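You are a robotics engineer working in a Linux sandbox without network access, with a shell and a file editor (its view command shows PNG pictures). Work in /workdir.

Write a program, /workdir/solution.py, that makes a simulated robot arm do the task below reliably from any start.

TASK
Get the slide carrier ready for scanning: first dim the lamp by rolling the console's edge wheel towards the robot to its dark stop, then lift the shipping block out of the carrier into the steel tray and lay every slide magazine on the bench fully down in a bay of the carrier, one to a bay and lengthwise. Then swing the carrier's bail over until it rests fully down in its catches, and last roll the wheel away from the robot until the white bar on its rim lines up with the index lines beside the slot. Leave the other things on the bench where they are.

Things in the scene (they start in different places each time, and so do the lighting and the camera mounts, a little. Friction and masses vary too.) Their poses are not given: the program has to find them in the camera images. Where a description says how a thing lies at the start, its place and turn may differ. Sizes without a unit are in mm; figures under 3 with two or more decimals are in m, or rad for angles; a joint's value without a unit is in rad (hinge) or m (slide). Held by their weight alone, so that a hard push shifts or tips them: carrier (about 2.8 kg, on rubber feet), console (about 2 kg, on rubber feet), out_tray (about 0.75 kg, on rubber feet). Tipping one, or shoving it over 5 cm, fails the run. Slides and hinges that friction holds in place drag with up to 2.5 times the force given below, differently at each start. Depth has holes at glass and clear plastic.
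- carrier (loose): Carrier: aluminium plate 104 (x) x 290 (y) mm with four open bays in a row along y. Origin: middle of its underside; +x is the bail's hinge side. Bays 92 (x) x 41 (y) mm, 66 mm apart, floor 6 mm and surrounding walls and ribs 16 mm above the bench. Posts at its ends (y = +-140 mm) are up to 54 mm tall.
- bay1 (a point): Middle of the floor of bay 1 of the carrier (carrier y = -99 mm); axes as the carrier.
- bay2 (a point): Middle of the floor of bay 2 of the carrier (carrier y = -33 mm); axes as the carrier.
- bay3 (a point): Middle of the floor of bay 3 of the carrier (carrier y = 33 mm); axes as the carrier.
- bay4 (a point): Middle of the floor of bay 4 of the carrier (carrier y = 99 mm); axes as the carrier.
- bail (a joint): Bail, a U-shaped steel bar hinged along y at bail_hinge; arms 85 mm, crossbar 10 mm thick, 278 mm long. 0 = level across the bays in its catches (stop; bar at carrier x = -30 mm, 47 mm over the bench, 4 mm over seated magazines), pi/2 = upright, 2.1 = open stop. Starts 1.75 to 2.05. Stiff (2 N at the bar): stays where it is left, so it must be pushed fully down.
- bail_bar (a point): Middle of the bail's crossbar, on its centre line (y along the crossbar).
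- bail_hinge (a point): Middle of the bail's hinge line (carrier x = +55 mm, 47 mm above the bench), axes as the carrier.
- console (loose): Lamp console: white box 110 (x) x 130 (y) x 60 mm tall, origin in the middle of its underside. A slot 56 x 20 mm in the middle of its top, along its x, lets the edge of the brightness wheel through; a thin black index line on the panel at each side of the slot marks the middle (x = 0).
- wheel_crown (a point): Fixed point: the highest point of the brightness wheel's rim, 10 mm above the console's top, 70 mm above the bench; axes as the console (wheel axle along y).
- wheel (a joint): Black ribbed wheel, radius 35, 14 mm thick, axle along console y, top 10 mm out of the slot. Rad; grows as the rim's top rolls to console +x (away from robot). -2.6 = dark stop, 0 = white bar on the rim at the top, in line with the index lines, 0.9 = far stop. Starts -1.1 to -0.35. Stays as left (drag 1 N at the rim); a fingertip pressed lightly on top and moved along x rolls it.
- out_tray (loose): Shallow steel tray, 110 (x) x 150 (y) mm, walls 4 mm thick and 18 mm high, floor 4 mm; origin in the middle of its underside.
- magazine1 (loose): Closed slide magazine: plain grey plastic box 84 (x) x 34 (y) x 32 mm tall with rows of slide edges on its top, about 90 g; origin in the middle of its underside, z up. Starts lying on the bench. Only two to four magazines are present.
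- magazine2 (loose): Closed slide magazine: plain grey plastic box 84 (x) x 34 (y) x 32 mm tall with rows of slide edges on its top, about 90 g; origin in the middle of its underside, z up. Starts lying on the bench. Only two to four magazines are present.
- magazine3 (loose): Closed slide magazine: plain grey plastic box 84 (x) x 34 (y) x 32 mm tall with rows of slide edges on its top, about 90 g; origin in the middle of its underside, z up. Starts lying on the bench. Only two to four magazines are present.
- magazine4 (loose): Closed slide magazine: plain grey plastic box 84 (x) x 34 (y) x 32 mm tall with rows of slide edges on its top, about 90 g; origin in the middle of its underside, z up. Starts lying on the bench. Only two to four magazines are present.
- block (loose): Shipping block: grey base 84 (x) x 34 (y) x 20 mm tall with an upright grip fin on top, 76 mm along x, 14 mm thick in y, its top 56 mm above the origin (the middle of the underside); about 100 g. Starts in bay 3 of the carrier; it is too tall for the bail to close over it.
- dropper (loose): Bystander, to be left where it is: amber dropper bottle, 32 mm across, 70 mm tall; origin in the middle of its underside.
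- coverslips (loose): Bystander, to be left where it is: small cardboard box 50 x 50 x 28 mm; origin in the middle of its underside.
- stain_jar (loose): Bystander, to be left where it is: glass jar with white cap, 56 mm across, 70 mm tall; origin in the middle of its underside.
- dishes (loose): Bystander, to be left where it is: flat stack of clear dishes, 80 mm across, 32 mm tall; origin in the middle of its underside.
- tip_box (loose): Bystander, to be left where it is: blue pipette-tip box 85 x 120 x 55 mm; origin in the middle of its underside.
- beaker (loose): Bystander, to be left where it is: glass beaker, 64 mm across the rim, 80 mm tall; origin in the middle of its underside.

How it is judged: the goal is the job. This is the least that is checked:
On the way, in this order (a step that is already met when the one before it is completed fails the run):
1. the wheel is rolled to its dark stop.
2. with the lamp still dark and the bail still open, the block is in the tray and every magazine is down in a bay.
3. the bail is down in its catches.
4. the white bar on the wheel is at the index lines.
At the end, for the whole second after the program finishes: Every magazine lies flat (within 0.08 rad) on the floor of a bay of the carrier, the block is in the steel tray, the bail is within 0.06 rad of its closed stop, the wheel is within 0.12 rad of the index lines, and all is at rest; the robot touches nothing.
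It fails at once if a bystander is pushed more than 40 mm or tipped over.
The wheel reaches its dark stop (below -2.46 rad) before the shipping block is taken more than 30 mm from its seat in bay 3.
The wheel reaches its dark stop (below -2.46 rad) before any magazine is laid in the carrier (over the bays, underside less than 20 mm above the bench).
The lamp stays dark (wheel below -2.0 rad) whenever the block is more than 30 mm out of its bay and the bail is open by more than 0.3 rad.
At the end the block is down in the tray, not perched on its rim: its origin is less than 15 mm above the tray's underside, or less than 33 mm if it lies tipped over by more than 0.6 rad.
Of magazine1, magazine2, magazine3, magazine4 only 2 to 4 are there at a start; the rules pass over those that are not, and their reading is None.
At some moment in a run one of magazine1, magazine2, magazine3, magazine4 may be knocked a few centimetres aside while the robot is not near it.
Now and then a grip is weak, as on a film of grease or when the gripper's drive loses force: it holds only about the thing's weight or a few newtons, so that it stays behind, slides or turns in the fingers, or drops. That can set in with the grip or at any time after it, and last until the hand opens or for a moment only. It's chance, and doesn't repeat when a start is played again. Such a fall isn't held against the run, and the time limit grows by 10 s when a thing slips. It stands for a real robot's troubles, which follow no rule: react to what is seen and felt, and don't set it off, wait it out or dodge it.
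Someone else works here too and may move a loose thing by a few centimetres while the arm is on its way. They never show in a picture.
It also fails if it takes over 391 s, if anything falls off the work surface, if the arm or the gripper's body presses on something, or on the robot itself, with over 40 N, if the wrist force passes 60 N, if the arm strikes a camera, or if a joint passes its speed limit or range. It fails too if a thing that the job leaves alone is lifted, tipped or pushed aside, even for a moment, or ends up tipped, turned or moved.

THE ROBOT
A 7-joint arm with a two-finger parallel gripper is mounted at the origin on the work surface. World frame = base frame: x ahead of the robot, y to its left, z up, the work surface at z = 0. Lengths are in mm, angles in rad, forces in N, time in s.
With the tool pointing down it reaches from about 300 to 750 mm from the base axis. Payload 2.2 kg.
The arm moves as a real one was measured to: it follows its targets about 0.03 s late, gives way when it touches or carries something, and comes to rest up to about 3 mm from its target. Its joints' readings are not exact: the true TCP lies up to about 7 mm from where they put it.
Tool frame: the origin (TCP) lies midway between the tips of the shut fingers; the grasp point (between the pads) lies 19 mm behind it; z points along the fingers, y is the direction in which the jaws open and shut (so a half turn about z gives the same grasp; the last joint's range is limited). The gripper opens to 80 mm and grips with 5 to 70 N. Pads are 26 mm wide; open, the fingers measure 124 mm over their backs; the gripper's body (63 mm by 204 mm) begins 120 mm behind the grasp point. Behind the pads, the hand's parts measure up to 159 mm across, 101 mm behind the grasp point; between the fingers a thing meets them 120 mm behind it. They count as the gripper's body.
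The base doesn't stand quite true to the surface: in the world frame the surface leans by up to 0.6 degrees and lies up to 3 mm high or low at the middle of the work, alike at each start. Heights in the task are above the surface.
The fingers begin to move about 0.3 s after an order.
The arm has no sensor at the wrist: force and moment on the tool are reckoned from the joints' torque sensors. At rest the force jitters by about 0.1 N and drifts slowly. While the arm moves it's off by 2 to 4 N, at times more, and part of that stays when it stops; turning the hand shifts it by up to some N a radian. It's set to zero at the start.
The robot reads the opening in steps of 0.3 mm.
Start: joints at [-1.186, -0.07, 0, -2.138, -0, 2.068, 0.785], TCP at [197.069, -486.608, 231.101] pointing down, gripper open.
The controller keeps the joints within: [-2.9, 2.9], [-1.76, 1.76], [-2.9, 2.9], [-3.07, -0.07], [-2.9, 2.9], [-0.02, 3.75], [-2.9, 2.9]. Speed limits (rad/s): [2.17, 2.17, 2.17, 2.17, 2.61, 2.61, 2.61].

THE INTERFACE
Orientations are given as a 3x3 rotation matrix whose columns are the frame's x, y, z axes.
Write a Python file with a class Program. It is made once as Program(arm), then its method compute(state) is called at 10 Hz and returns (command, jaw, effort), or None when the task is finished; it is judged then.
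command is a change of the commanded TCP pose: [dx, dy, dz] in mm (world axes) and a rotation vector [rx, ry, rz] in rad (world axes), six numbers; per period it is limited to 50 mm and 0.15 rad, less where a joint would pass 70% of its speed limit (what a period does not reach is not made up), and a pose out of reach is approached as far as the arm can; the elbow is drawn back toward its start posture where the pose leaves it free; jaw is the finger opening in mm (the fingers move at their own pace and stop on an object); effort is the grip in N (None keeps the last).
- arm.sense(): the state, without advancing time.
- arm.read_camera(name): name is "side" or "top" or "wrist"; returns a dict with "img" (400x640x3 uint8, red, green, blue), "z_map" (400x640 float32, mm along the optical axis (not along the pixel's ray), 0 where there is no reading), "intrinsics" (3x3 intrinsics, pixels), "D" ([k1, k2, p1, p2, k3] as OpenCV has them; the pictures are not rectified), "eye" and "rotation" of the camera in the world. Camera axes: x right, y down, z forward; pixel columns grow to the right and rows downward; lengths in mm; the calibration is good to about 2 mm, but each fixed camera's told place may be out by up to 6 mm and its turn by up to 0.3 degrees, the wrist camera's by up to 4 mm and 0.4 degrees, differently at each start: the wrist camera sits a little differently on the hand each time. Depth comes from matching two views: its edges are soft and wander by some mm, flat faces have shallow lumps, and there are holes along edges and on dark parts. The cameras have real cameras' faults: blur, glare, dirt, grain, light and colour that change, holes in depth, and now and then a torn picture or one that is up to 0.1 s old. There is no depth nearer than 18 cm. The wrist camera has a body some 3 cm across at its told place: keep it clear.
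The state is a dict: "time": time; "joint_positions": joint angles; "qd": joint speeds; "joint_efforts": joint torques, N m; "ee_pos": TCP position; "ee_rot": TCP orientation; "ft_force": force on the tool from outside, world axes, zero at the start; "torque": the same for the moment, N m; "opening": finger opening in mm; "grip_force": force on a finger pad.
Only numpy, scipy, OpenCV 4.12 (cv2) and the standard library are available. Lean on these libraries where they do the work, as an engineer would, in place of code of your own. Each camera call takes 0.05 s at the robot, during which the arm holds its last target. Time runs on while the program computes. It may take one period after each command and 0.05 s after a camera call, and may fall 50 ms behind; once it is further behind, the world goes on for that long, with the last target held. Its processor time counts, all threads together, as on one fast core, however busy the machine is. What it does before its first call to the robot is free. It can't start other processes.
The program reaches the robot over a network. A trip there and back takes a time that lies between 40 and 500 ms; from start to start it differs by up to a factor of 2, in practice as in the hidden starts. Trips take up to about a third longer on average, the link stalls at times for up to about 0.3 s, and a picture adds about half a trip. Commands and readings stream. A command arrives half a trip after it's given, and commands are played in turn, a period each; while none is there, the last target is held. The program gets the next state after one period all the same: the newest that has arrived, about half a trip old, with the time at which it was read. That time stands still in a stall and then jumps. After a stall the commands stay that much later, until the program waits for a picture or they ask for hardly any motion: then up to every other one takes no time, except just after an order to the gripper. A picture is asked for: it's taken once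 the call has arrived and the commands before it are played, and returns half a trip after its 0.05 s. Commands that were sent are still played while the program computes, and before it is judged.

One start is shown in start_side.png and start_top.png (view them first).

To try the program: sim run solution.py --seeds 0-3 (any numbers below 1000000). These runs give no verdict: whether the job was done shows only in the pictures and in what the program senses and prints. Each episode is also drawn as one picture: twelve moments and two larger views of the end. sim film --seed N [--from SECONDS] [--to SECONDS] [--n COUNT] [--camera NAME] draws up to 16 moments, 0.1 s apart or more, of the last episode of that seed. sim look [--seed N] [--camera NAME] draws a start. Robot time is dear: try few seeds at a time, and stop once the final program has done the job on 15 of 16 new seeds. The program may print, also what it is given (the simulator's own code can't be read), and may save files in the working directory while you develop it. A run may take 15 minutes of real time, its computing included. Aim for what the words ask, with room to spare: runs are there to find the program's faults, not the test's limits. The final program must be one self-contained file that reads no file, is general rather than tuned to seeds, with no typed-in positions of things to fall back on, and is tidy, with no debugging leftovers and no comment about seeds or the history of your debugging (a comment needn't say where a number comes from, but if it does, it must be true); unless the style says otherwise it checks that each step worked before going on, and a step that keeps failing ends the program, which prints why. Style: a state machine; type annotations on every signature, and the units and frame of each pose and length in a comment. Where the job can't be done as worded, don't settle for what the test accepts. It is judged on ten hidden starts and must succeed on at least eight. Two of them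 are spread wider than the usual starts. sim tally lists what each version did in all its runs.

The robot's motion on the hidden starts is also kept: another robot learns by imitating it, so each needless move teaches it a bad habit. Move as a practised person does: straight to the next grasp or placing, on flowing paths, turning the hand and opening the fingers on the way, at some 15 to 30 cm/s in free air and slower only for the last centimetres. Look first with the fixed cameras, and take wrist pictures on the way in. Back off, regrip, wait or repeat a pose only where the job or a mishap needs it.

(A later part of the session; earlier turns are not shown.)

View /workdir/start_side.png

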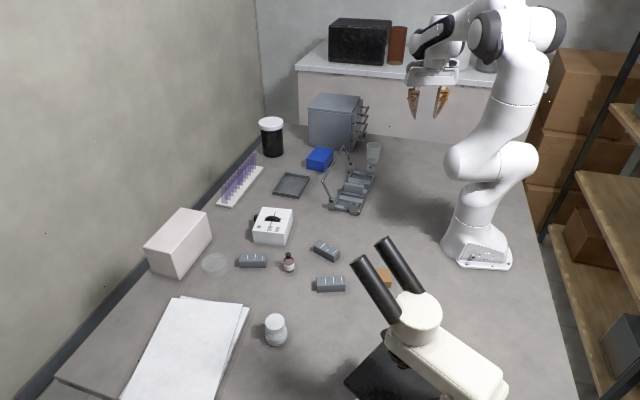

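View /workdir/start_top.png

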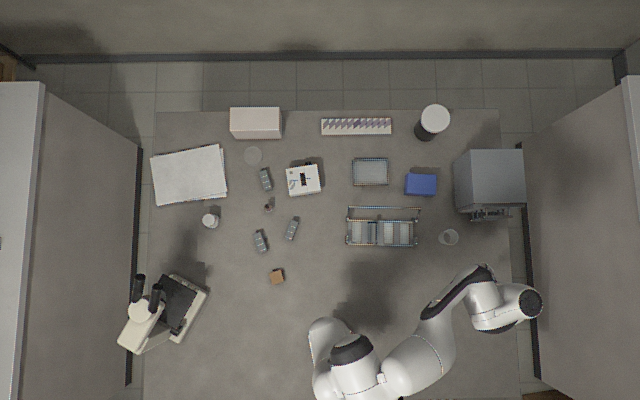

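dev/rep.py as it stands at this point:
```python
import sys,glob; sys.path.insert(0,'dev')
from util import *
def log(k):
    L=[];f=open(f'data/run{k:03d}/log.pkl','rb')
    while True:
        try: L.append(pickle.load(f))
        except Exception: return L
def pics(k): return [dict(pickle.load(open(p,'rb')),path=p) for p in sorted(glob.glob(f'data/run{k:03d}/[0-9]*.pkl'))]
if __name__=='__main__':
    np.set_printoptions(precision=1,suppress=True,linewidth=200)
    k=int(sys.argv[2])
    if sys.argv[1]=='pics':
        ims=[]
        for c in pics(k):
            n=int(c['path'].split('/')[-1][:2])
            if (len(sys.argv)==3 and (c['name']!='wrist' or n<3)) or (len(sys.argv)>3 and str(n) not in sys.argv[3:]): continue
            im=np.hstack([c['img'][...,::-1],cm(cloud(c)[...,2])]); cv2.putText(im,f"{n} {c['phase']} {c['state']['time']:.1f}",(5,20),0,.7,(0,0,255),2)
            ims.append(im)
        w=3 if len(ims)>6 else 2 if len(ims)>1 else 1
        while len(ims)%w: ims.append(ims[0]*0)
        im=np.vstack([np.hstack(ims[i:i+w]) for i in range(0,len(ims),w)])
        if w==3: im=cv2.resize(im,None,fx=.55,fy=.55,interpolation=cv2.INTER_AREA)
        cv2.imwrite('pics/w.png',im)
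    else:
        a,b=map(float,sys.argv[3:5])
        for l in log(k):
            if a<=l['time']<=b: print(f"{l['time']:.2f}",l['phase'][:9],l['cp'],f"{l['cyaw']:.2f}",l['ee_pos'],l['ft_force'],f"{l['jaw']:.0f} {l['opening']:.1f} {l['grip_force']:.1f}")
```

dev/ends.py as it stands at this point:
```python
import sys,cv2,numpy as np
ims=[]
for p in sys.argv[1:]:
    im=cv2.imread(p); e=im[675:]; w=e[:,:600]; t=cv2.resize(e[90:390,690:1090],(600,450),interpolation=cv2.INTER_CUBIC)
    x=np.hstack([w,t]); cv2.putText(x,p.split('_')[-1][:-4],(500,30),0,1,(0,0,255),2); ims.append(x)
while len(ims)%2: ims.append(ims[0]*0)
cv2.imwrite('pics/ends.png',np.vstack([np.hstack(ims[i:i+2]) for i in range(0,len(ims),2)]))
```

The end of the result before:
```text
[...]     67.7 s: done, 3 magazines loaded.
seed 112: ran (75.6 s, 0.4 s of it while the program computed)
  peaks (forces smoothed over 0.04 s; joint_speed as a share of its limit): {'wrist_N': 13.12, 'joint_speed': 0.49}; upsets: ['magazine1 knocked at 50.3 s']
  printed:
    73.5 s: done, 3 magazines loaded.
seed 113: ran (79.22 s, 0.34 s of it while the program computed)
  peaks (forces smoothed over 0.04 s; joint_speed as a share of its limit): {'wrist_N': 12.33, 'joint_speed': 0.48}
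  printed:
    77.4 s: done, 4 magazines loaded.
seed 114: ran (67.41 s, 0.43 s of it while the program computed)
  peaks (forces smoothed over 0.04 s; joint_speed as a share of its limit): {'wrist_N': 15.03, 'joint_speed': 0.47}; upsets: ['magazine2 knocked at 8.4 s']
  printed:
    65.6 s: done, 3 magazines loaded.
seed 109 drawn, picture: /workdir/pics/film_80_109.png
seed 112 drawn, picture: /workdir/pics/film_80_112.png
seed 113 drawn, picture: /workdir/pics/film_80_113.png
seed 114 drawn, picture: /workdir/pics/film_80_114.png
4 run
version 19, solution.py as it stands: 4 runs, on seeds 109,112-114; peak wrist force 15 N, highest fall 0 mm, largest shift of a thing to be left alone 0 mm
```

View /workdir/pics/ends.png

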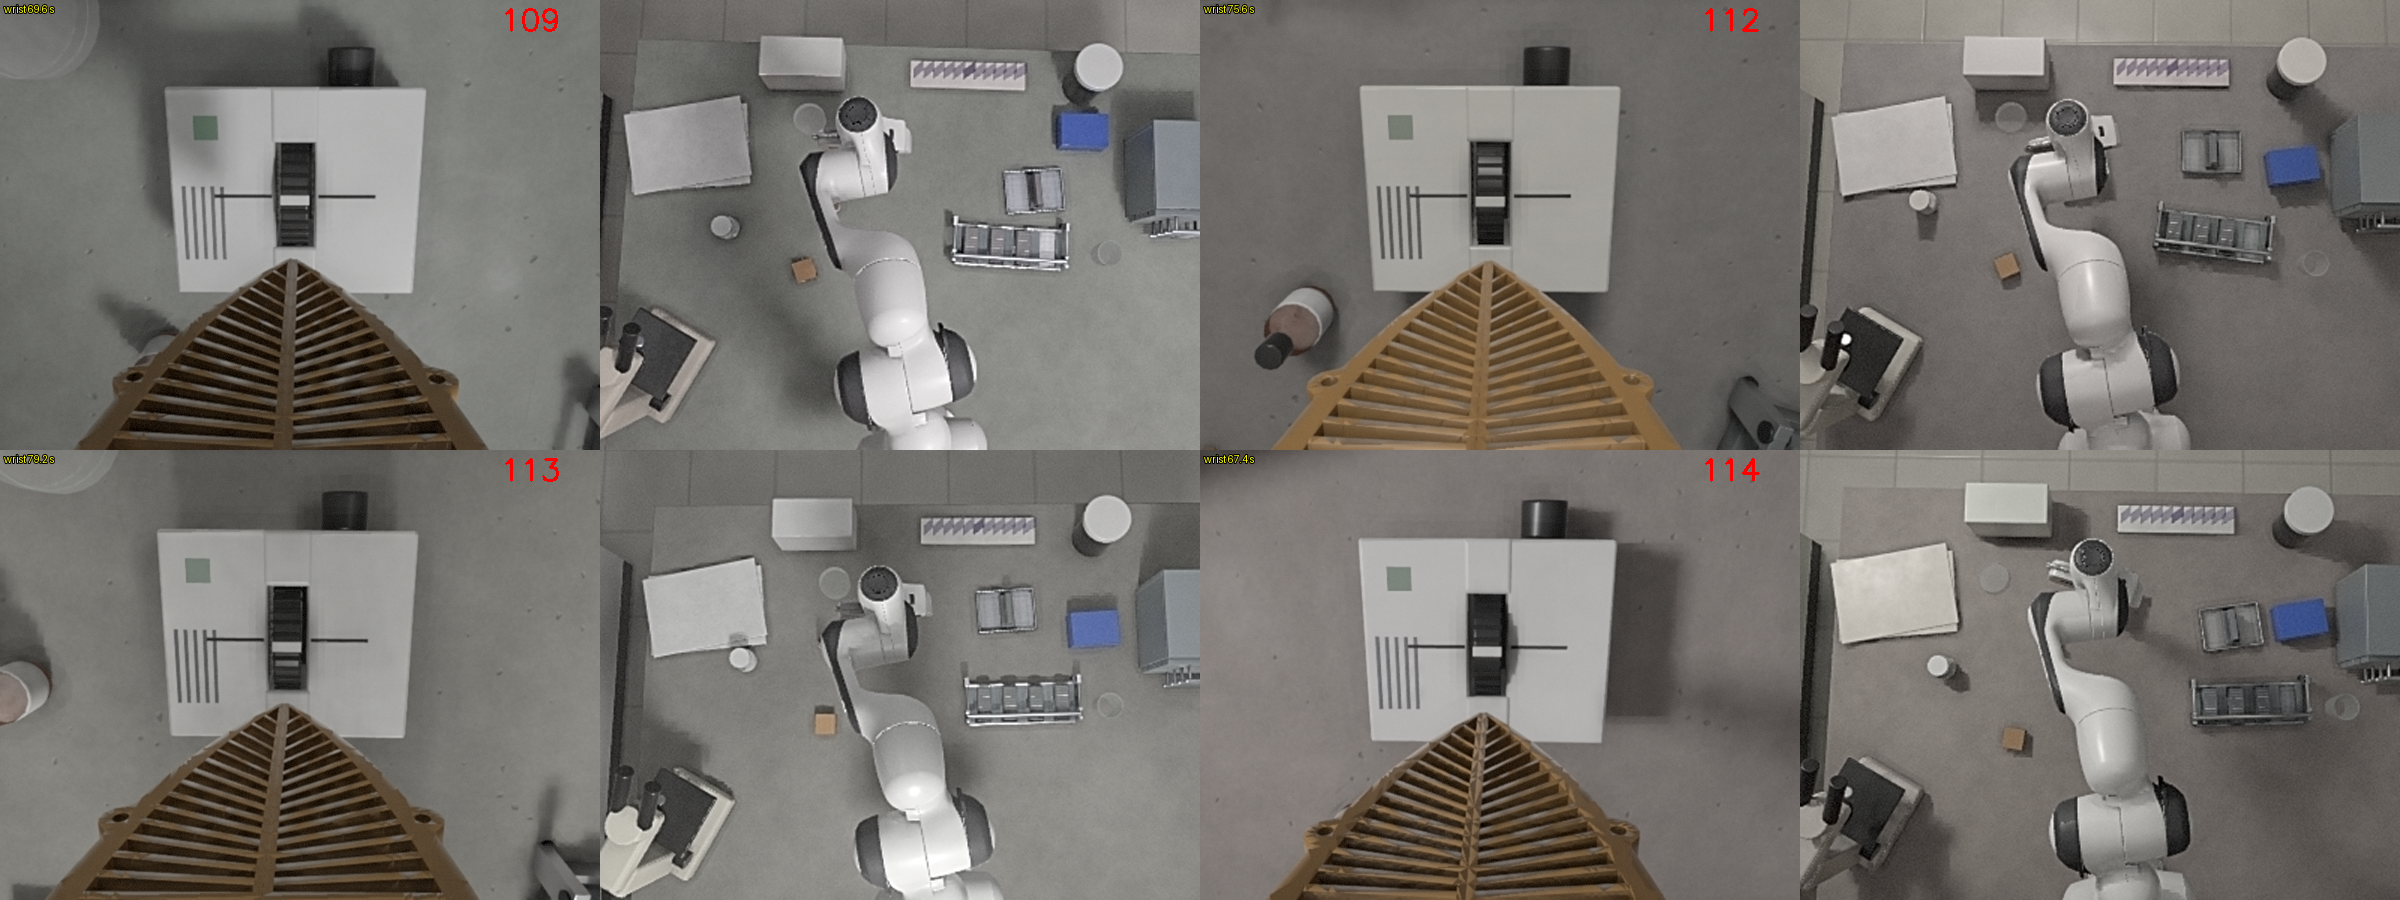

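```bash
cd /workdir && cat > dev/ends.py <<'E'
import sys,cv2,numpy as np,subprocess
ims=[]
for p in sys.argv[1:]:
    seed=p.split('_')[-1][:-4]
    q=subprocess.run(f'sim film --seed {seed} --from 0 --to 0.5 --n 2 --camera top',shell=True,capture_output=True,text=True).stdout.split()[-1]
    im=cv2.imread(p); e=im[675:]; z=lambda a:cv2.resize(a[130:330,150:470],(720,450),interpolation=cv2.INTER_CUBIC)
    x=np.hstack([z(cv2.imread(q)[:,:600]),z(e[:,600:]),e[:,:600]]); cv2.putText(x,seed,(10,30),0,1,(0,0,255),2); ims.append(x)
cv2.imwrite('pics/ends.png',np.vstack(ims))
E
sim run solution.py --seeds 211,213,215,216 2>&1 | tee dev/runs4.txt | grep -v drawn; python3 dev/ends.py $(grep -o '/workdir/pics/film[^ ]*png' dev/runs4.txt); sim tally | tail -1
```

View /workdir/pics/ends.png

```text
seed 211: ran (81.55 s, 0.41 s of it while the program computed)
  peaks (forces smoothed over 0.04 s; joint_speed as a share of its limit): {'wrist_N': 15.58, 'joint_speed': 0.45}; upsets: ['magazine1 was moved 22 mm at 22.5 s', 'magazine4 knocked at 26.3 s']
  printed:
    26.2 s, SEAT_MAGAZINE: the magazine slipped out of the fingers
    30.5 s, SEAT_MAGAZINE: the magazine slipped out of the fingers
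    79.8 s: done, 3 magazines loaded.
seed 213: ran (76.94 s, 0.34 s of it while the program computed)
  peaks (forces smoothed over 0.04 s; joint_speed as a share of its limit): {'wrist_N': 12.88, 'joint_speed': 0.5}
  printed:
    75.2 s: done, 4 magazines loaded.
seed 215: ran (82.39 s, 0.36 s of it while the program computed)
  peaks (forces smoothed over 0.04 s; joint_speed as a share of its limit): {'wrist_N': 12.09, 'joint_speed': 0.47}; upsets: ['magazine1 was moved 25 mm at 4.9 s', 'magazine1 knocked at 55.4 s']
  printed:
    80.4 s: done, 4 magazines loaded.
seed 216: ran (75.58 s, 0.42 s of it while the program computed)
  peaks (forces smoothed over 0.04 s; joint_speed as a share of its limit): {'wrist_N': 17.41, 'joint_speed': 0.43}; upsets: ['magazine1 was moved 17 mm at 4.2 s', 'magazine4 knocked at 17.1 s']
  printed:
    21.7 s, STOW_BLOCK: the block touched down early
    73.5 s: done, 3 magazines loaded.
4 run
version 19, solution.py as it stands: 8 runs, on seeds 109,112-114,211,213,215-216; peak wrist force 17 N, highest fall 0 mm, largest shift of a thing to be left alone 0 mm
```

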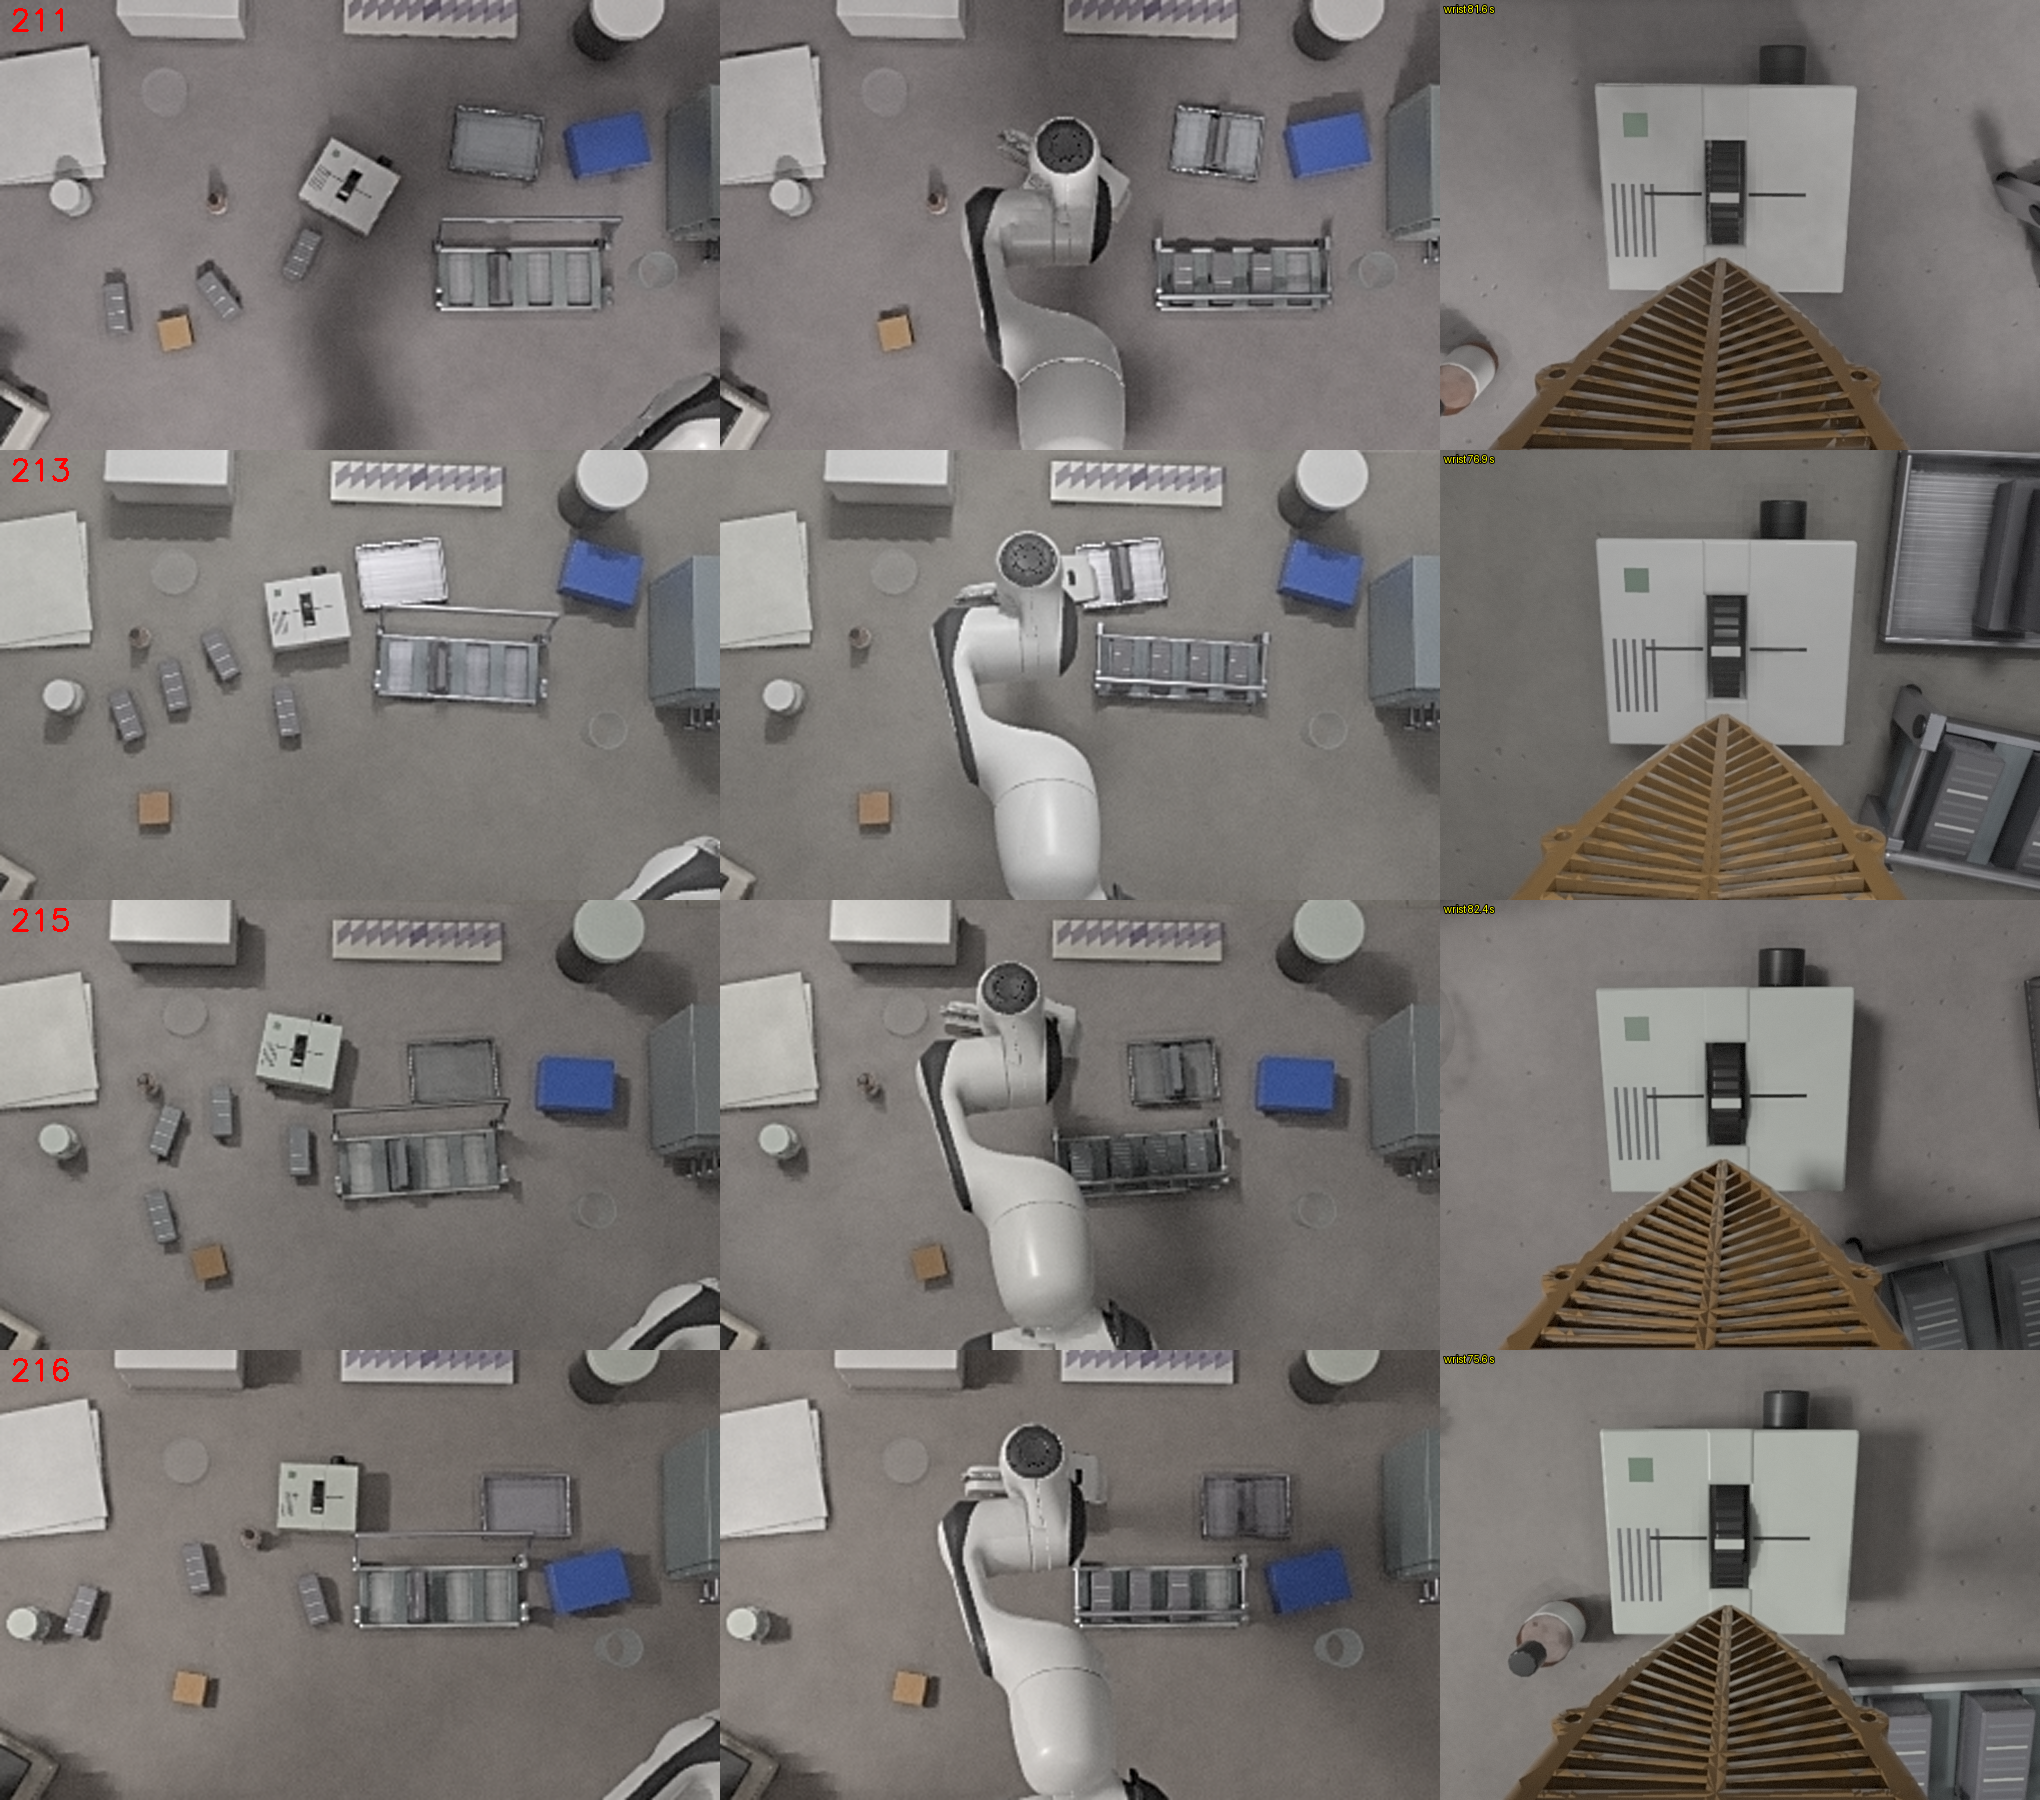

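```bash
cd /workdir && p=$(sim film --seed 216 --from 15.6 --to 23.1 --n 16 --camera wrist | awk '{print $NF}'); cp $p pics/w.png
```

View /workdir/pics/w.png

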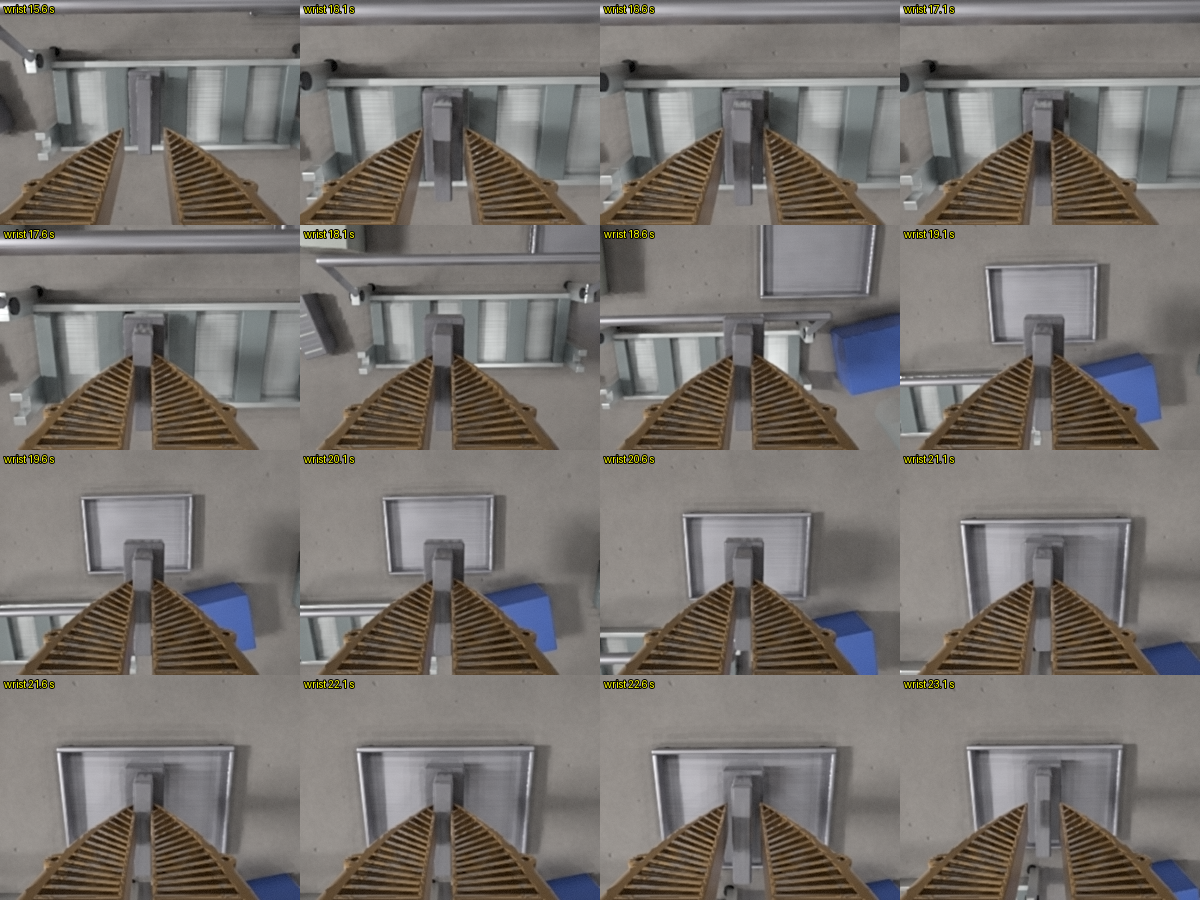

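```bash
cd /workdir && cat dev/logged.py > dev/exp4.py; cat >> dev/exp4.py <<'E'
class Program(Program):
    def pick_magazine(self):
        yield from ()
        return State.DONE
    def let_go(self,play):
        print(' let_go hang',self.hang,'cmd z',self.robot.pos[2],'ee z',self.robot.state['ee_pos'][2],self.robot.state['ft_force'])
        yield from super().let_go(play)
E
sim run dev/exp4.py --seeds 216 2>&1 | grep -v drawn; python3 dev/rep.py log 24 15.5 22.5
```

```text
seed 216: ran (24.39 s, 0.55 s of it while the program computed)
  peaks (forces smoothed over 0.04 s; joint_speed as a share of its limit): {'wrist_N': 16.97, 'joint_speed': 0.43}; upsets: ['magazine1 was moved 17 mm at 4.3 s', 'magazine4 knocked at 17.1 s']
  printed:
    LOG 24
      mount_error [-2.38, -2.62, 0.0]
     stroke -36.0 [-28.7   2.6   1.6  72.8] y 8.8
     stroke -36.0 [-32.2   0.5   0.2  70.9] y 6.5
     stroke -36.0 [-29.7   4.7   1.4  69.7] y 6.9
      plan_grasp [ 3.  36.7 32.1]
     let_go hang 30.10863614046192 cmd z 32.23695858458133 ee z 35.5818492426323 [-0.21648013  5.25184555  3.45451463]
    22.3 s: done, 0 magazines loaded.
1 run
15.50 pick_bloc [ 444.6 -100.8  106.8] 0.02 [ 438.5 -101.1  110.7] [ 1.5  7.1 -1.7] 32 32.0 0.0
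15.61 pick_bloc [ 452.5 -100.3   98.6] 0.04 [ 438.5 -101.1  110.7] [ 1.4  7.2 -1.6] 32 32.0 0.0
15.69 pick_bloc [459.  -99.9  85.2] 0.05 [ 438.5 -101.1  110.7] [ 1.4  6.9 -1.7] 32 32.0 0.0
15.81 pick_bloc [461.  -99.8  69.5] 0.05 [ 438.6 -100.9  110.7] [-0.   6.  -0.9] 32 32.0 0.0
15.90 pick_bloc [461.1 -99.7  55.6] 0.05 [ 439.7 -100.4  110.2] [-1.2  5.8  1.6] 32 32.0 0.0
16.01 pick_bloc [461.1 -99.7  46.5] 0.05 [ 444.8 -100.7  106.8] [1.6 6.4 2.6] 32 32.0 0.0
16.11 pick_bloc [461.1 -99.7  41.3] 0.05 [ 452.9 -100.4   97.2] [ 2.2  6.3 -0.5] 32 32.0 0.0
16.21 pick_bloc [461.1 -99.7  37.8] 0.05 [459.2 -99.9  81.2] [ 2.2  4.9 -0.6] 32 32.0 0.0
16.29 pick_bloc [461.1 -99.7  36.5] 0.05 [ 460.8 -100.    66.8] [2.2 6.5 0.9] 32 32.0 0.0
16.41 pick_bloc [461.1 -99.7  36.5] 0.05 [ 460.9 -100.6   51.4] [1.3 6.2 0.2] 0 32.0 0.0
16.51 pick_bloc [461.1 -99.7  36.5] 0.05 [ 460.8 -100.6   44.1] [1.6 3.2 0.1] 0 32.0 0.0
16.61 pick_bloc [461.1 -99.7  36.5] 0.05 [ 461.1 -100.4   40.5] [1.9 5.3 1.2] 0 32.0 0.0
16.70 pick_bloc [461.1 -99.7  36.5] 0.05 [ 461.2 -100.4   38.2] [0.6 5.2 0.7] 0 32.0 0.0
16.78 pick_bloc [461.1 -99.7  36.5] 0.05 [ 461.2 -100.5   36.9] [1.5 4.4 0.6] 0 32.0 0.0
16.91 pick_bloc [461.1 -99.7  36.5] 0.05 [ 461.3 -100.4   36.7] [2.2 4.9 1. ] 0 32.0 0.0
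17.00 pick_bloc [461.1 -99.7  36.5] 0.05 [ 461.4 -100.3   36.7] [1.8 4.9 0.3] 0 32.0 0.0
17.08 pick_bloc [461.1 -99.7  36.5] 0.05 [ 461.4 -100.3   36.7] [1.9 5.  0.4] 0 30.9 0.0
17.21 pick_bloc [461.1 -99.7  36.5] 0.05 [ 461.4 -100.2   36.6] [1.9 5.5 0.8] 0 20.4 0.0
17.29 pick_bloc [461.1 -99.7  36.5] 0.05 [ 461.4 -100.1   36.6] [1.8 5.9 0.4] 0 12.4 28.6
17.39 stow_bloc [461.1 -99.7  38.1] 0.05 [ 461.4 -100.1   36.6] [1.5 6.  0.9] 0 11.9 35.0
17.50 stow_bloc [461.1 -99.7  44.6] 0.05 [ 461.4 -100.1   36.6] [0.8 5.9 1.8] 0 11.9 35.0
17.61 stow_bloc [461.1 -99.7  57.4] 0.05 [ 461.4 -100.1   36.6] [1.  5.6 2.1] 0 11.9 35.0
17.70 stow_bloc [461.1 -99.7  76.8] 0.05 [ 461.5 -100.1   36.6] [1.1 5.3 2.2] 0 11.9 35.0
17.80 stow_bloc [461.1 -99.8 101.8] 0.04 [ 461.5 -100.1   36.7] [1.5 5.2 0.5] 0 11.9 35.0
17.91 stow_bloc [ 461.4 -100.3  128.4] 0.04 [462.1 -99.8  37.6] [ 0.4  5.2 -1.9] 0 11.9 35.0
18.00 stow_bloc [ 462.3 -101.5  151. ] 0.04 [462.8 -99.8  43.1] [ 1.3  5.7 -3.2] 0 11.9 35.0
18.10 stow_bloc [ 465.1 -105.5  166.8] 0.04 [462.9 -99.9  56.4] [ 0.5  5.1 -2.7] 0 11.9 35.0
18.21 stow_bloc [ 471.4 -114.7  175.9] 0.03 [ 463.5 -100.    79.8] [ 2.1  5.2 -2. ] 0 11.9 35.0
18.31 stow_bloc [ 481.6 -129.6  178.9] 0.03 [463.7 -99.9 106.5] [ 0.5  5.4 -2.5] 0 11.9 35.0
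18.41 stow_bloc [ 495.3 -149.7  179.1] 0.03 [ 463.6 -100.2  134. ] [ 0.5  3.3 -2.6] 0 11.9 35.0
18.51 stow_bloc [ 510.9 -172.4  179.1] 0.02 [ 463.9 -101.6  156.5] [2.4 5.3 0.2] 0 11.9 35.0
18.61 stow_bloc [ 526.7 -195.4  179.1] 0.02 [ 466.5 -106.   170.6] [ 0.5  6.2 -2.1] 0 11.9 35.0
18.70 stow_bloc [ 542.4 -218.3  179.1] 0.01 [ 472.1 -114.5  177.5] [ 1.   6.1 -0.9] 0 11.9 35.0
18.81 stow_bloc [ 558.1 -241.2  179.1] 0.01 [ 483.2 -132.3  179.9] [-0.6  7.  -3.1] 0 11.9 35.0
18.90 stow_bloc [ 572.2 -261.8  179.1] 0.01 [ 496.1 -153.   178.6] [ 2.4  4.2 -1.2] 0 11.9 35.0
19.00 stow_bloc [ 583.2 -277.7  179.1] 0.00 [ 512.3 -176.8  177.1] [ 0.5  7.4 -1. ] 0 11.9 35.0
19.10 stow_bloc [ 590.4 -288.4  179.1] 0.00 [ 528.3 -199.8  177.3] [ 0.9  4.3 -0.8] 0 11.9 35.0
19.20 stow_bloc [ 594.1 -293.7  179.1] 0.00 [ 543.7 -222.4  177.9] [ 1.9  6.4 -0.4] 0 11.9 35.0
19.28 stow_bloc [ 595.  -295.   179.1] 0.00 [ 556.6 -241.3  177.9] [ 0.6  4.7 -1.1] 0 11.9 35.0
19.39 stow_bloc [ 595.  -295.   179.1] 0.00 [ 572.2 -264.2  177.1] [ 2.2  3.5 -0.1] 0 11.9 35.0
19.48 stow_bloc [ 596.9 -294.7  177.3] 0.00 [ 582.6 -279.3  176.6] [ 1.3  3.  -2.1] 0 11.9 35.0
20.18 stow_bloc [ 601.6 -292.2  175.1] 0.01 [ 595.8 -295.2  177.8] [ 0.5  6.  -1.8] 0 11.9 35.0
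20.27 stow_bloc [ 609.8 -287.7  169.6] 0.01 [ 595.8 -295.3  177.8] [ 0.8  6.1 -1.9] 0 11.9 35.0
20.37 stow_bloc [ 616.2 -284.3  159.1] 0.02 [ 595.8 -295.2  177.8] [ 0.9  6.1 -1.9] 0 11.9 35.0
20.48 stow_bloc [ 617.9 -283.3  144.5] 0.02 [ 596.  -294.8  177.8] [ 1.1  6.7 -1.2] 0 11.9 35.0
20.57 stow_bloc [ 617.9 -283.3  128.5] 0.02 [ 598.  -293.1  177.2] [0.3 3.8 0.1] 0 11.9 35.0
20.66 stow_bloc [ 617.9 -283.3  112.4] 0.02 [ 602.9 -290.   174.8] [-0.9  4.2 -0.8] 0 11.9 35.0
20.77 stow_bloc [ 617.9 -283.3   96.4] 0.02 [ 611.7 -284.1  166.1] [0.8 7.4 1.9] 0 11.9 35.0
20.87 stow_bloc [ 617.9 -283.3   80.3] 0.02 [ 616.5 -281.8  155.3] [ 1.3  5.7 -1. ] 0 11.9 35.0
20.98 stow_bloc [ 617.9 -283.3   64.9] 0.02 [ 617.7 -282.3  139.2] [2.3 6.3 0.6] 0 11.9 35.0
21.06 stow_bloc [ 617.9 -283.3   52.8] 0.02 [ 617.  -282.8  125.2] [0.8 5.  1.1] 0 11.9 35.0
21.12 stow_bloc [ 617.9 -283.3   45.7] 0.02 [ 616.8 -282.7  115.5] [ 2.1  5.9 -1.1] 0 11.9 35.0
21.26 stow_bloc [ 617.9 -283.3   41.3] 0.02 [ 617.  -282.4   93.1] [ 1.1  4.9 -0.1] 0 11.9 35.0
21.38 stow_bloc [ 617.9 -283.3   37. ] 0.02 [ 617.1 -282.6   76.4] [ 3.   4.6 -2.5] 0 11.9 35.0
21.47 stow_bloc [ 617.9 -283.3   33.6] 0.02 [ 617.2 -282.7   68.1] [ 2.7  5.8 -1.3] 0 11.9 35.0
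21.57 stow_bloc [ 617.9 -283.3   32.2] 0.02 [ 616.8 -282.3   55.9] [ 1.2  4.1 -1.5] 0 11.9 35.0
21.68 stow_bloc [ 617.9 -283.3   32.2] 0.02 [ 617.1 -282.7   43.9] [ 0.9  6.  -3.3] 0 11.9 35.0
21.77 stow_bloc [ 617.9 -283.3   32.2] 0.02 [ 617.5 -282.8   40.5] [ 0.7  5.6 -1.3] 0 11.9 35.0
21.85 stow_bloc [ 617.9 -283.3   32.2] 0.02 [ 617.4 -282.7   39.8] [ 0.4  5.3 -0.8] 0 11.9 35.0
21.98 stow_bloc [ 617.9 -283.3   32.2] 0.02 [ 617.2 -282.6   35.5] [-3.   9.  17.7] 0 11.9 35.0
22.07 stow_bloc [ 617.9 -283.3   32.2] 0.02 [ 617.8 -282.7   35.6] [-0.2  5.3  3.5] 26 11.9 35.0
22.18 stow_bloc [ 617.9 -283.3   32.2] 0.02 [ 617.7 -282.7   35.6] [-0.9  5.4  4.3] 26 11.9 35.0
22.27 pick_maga [ 617.9 -283.3   32.2] 0.02 [ 617.7 -282.7   35.5] [-0.9  5.7  5. ] 26 11.9 35.0
```

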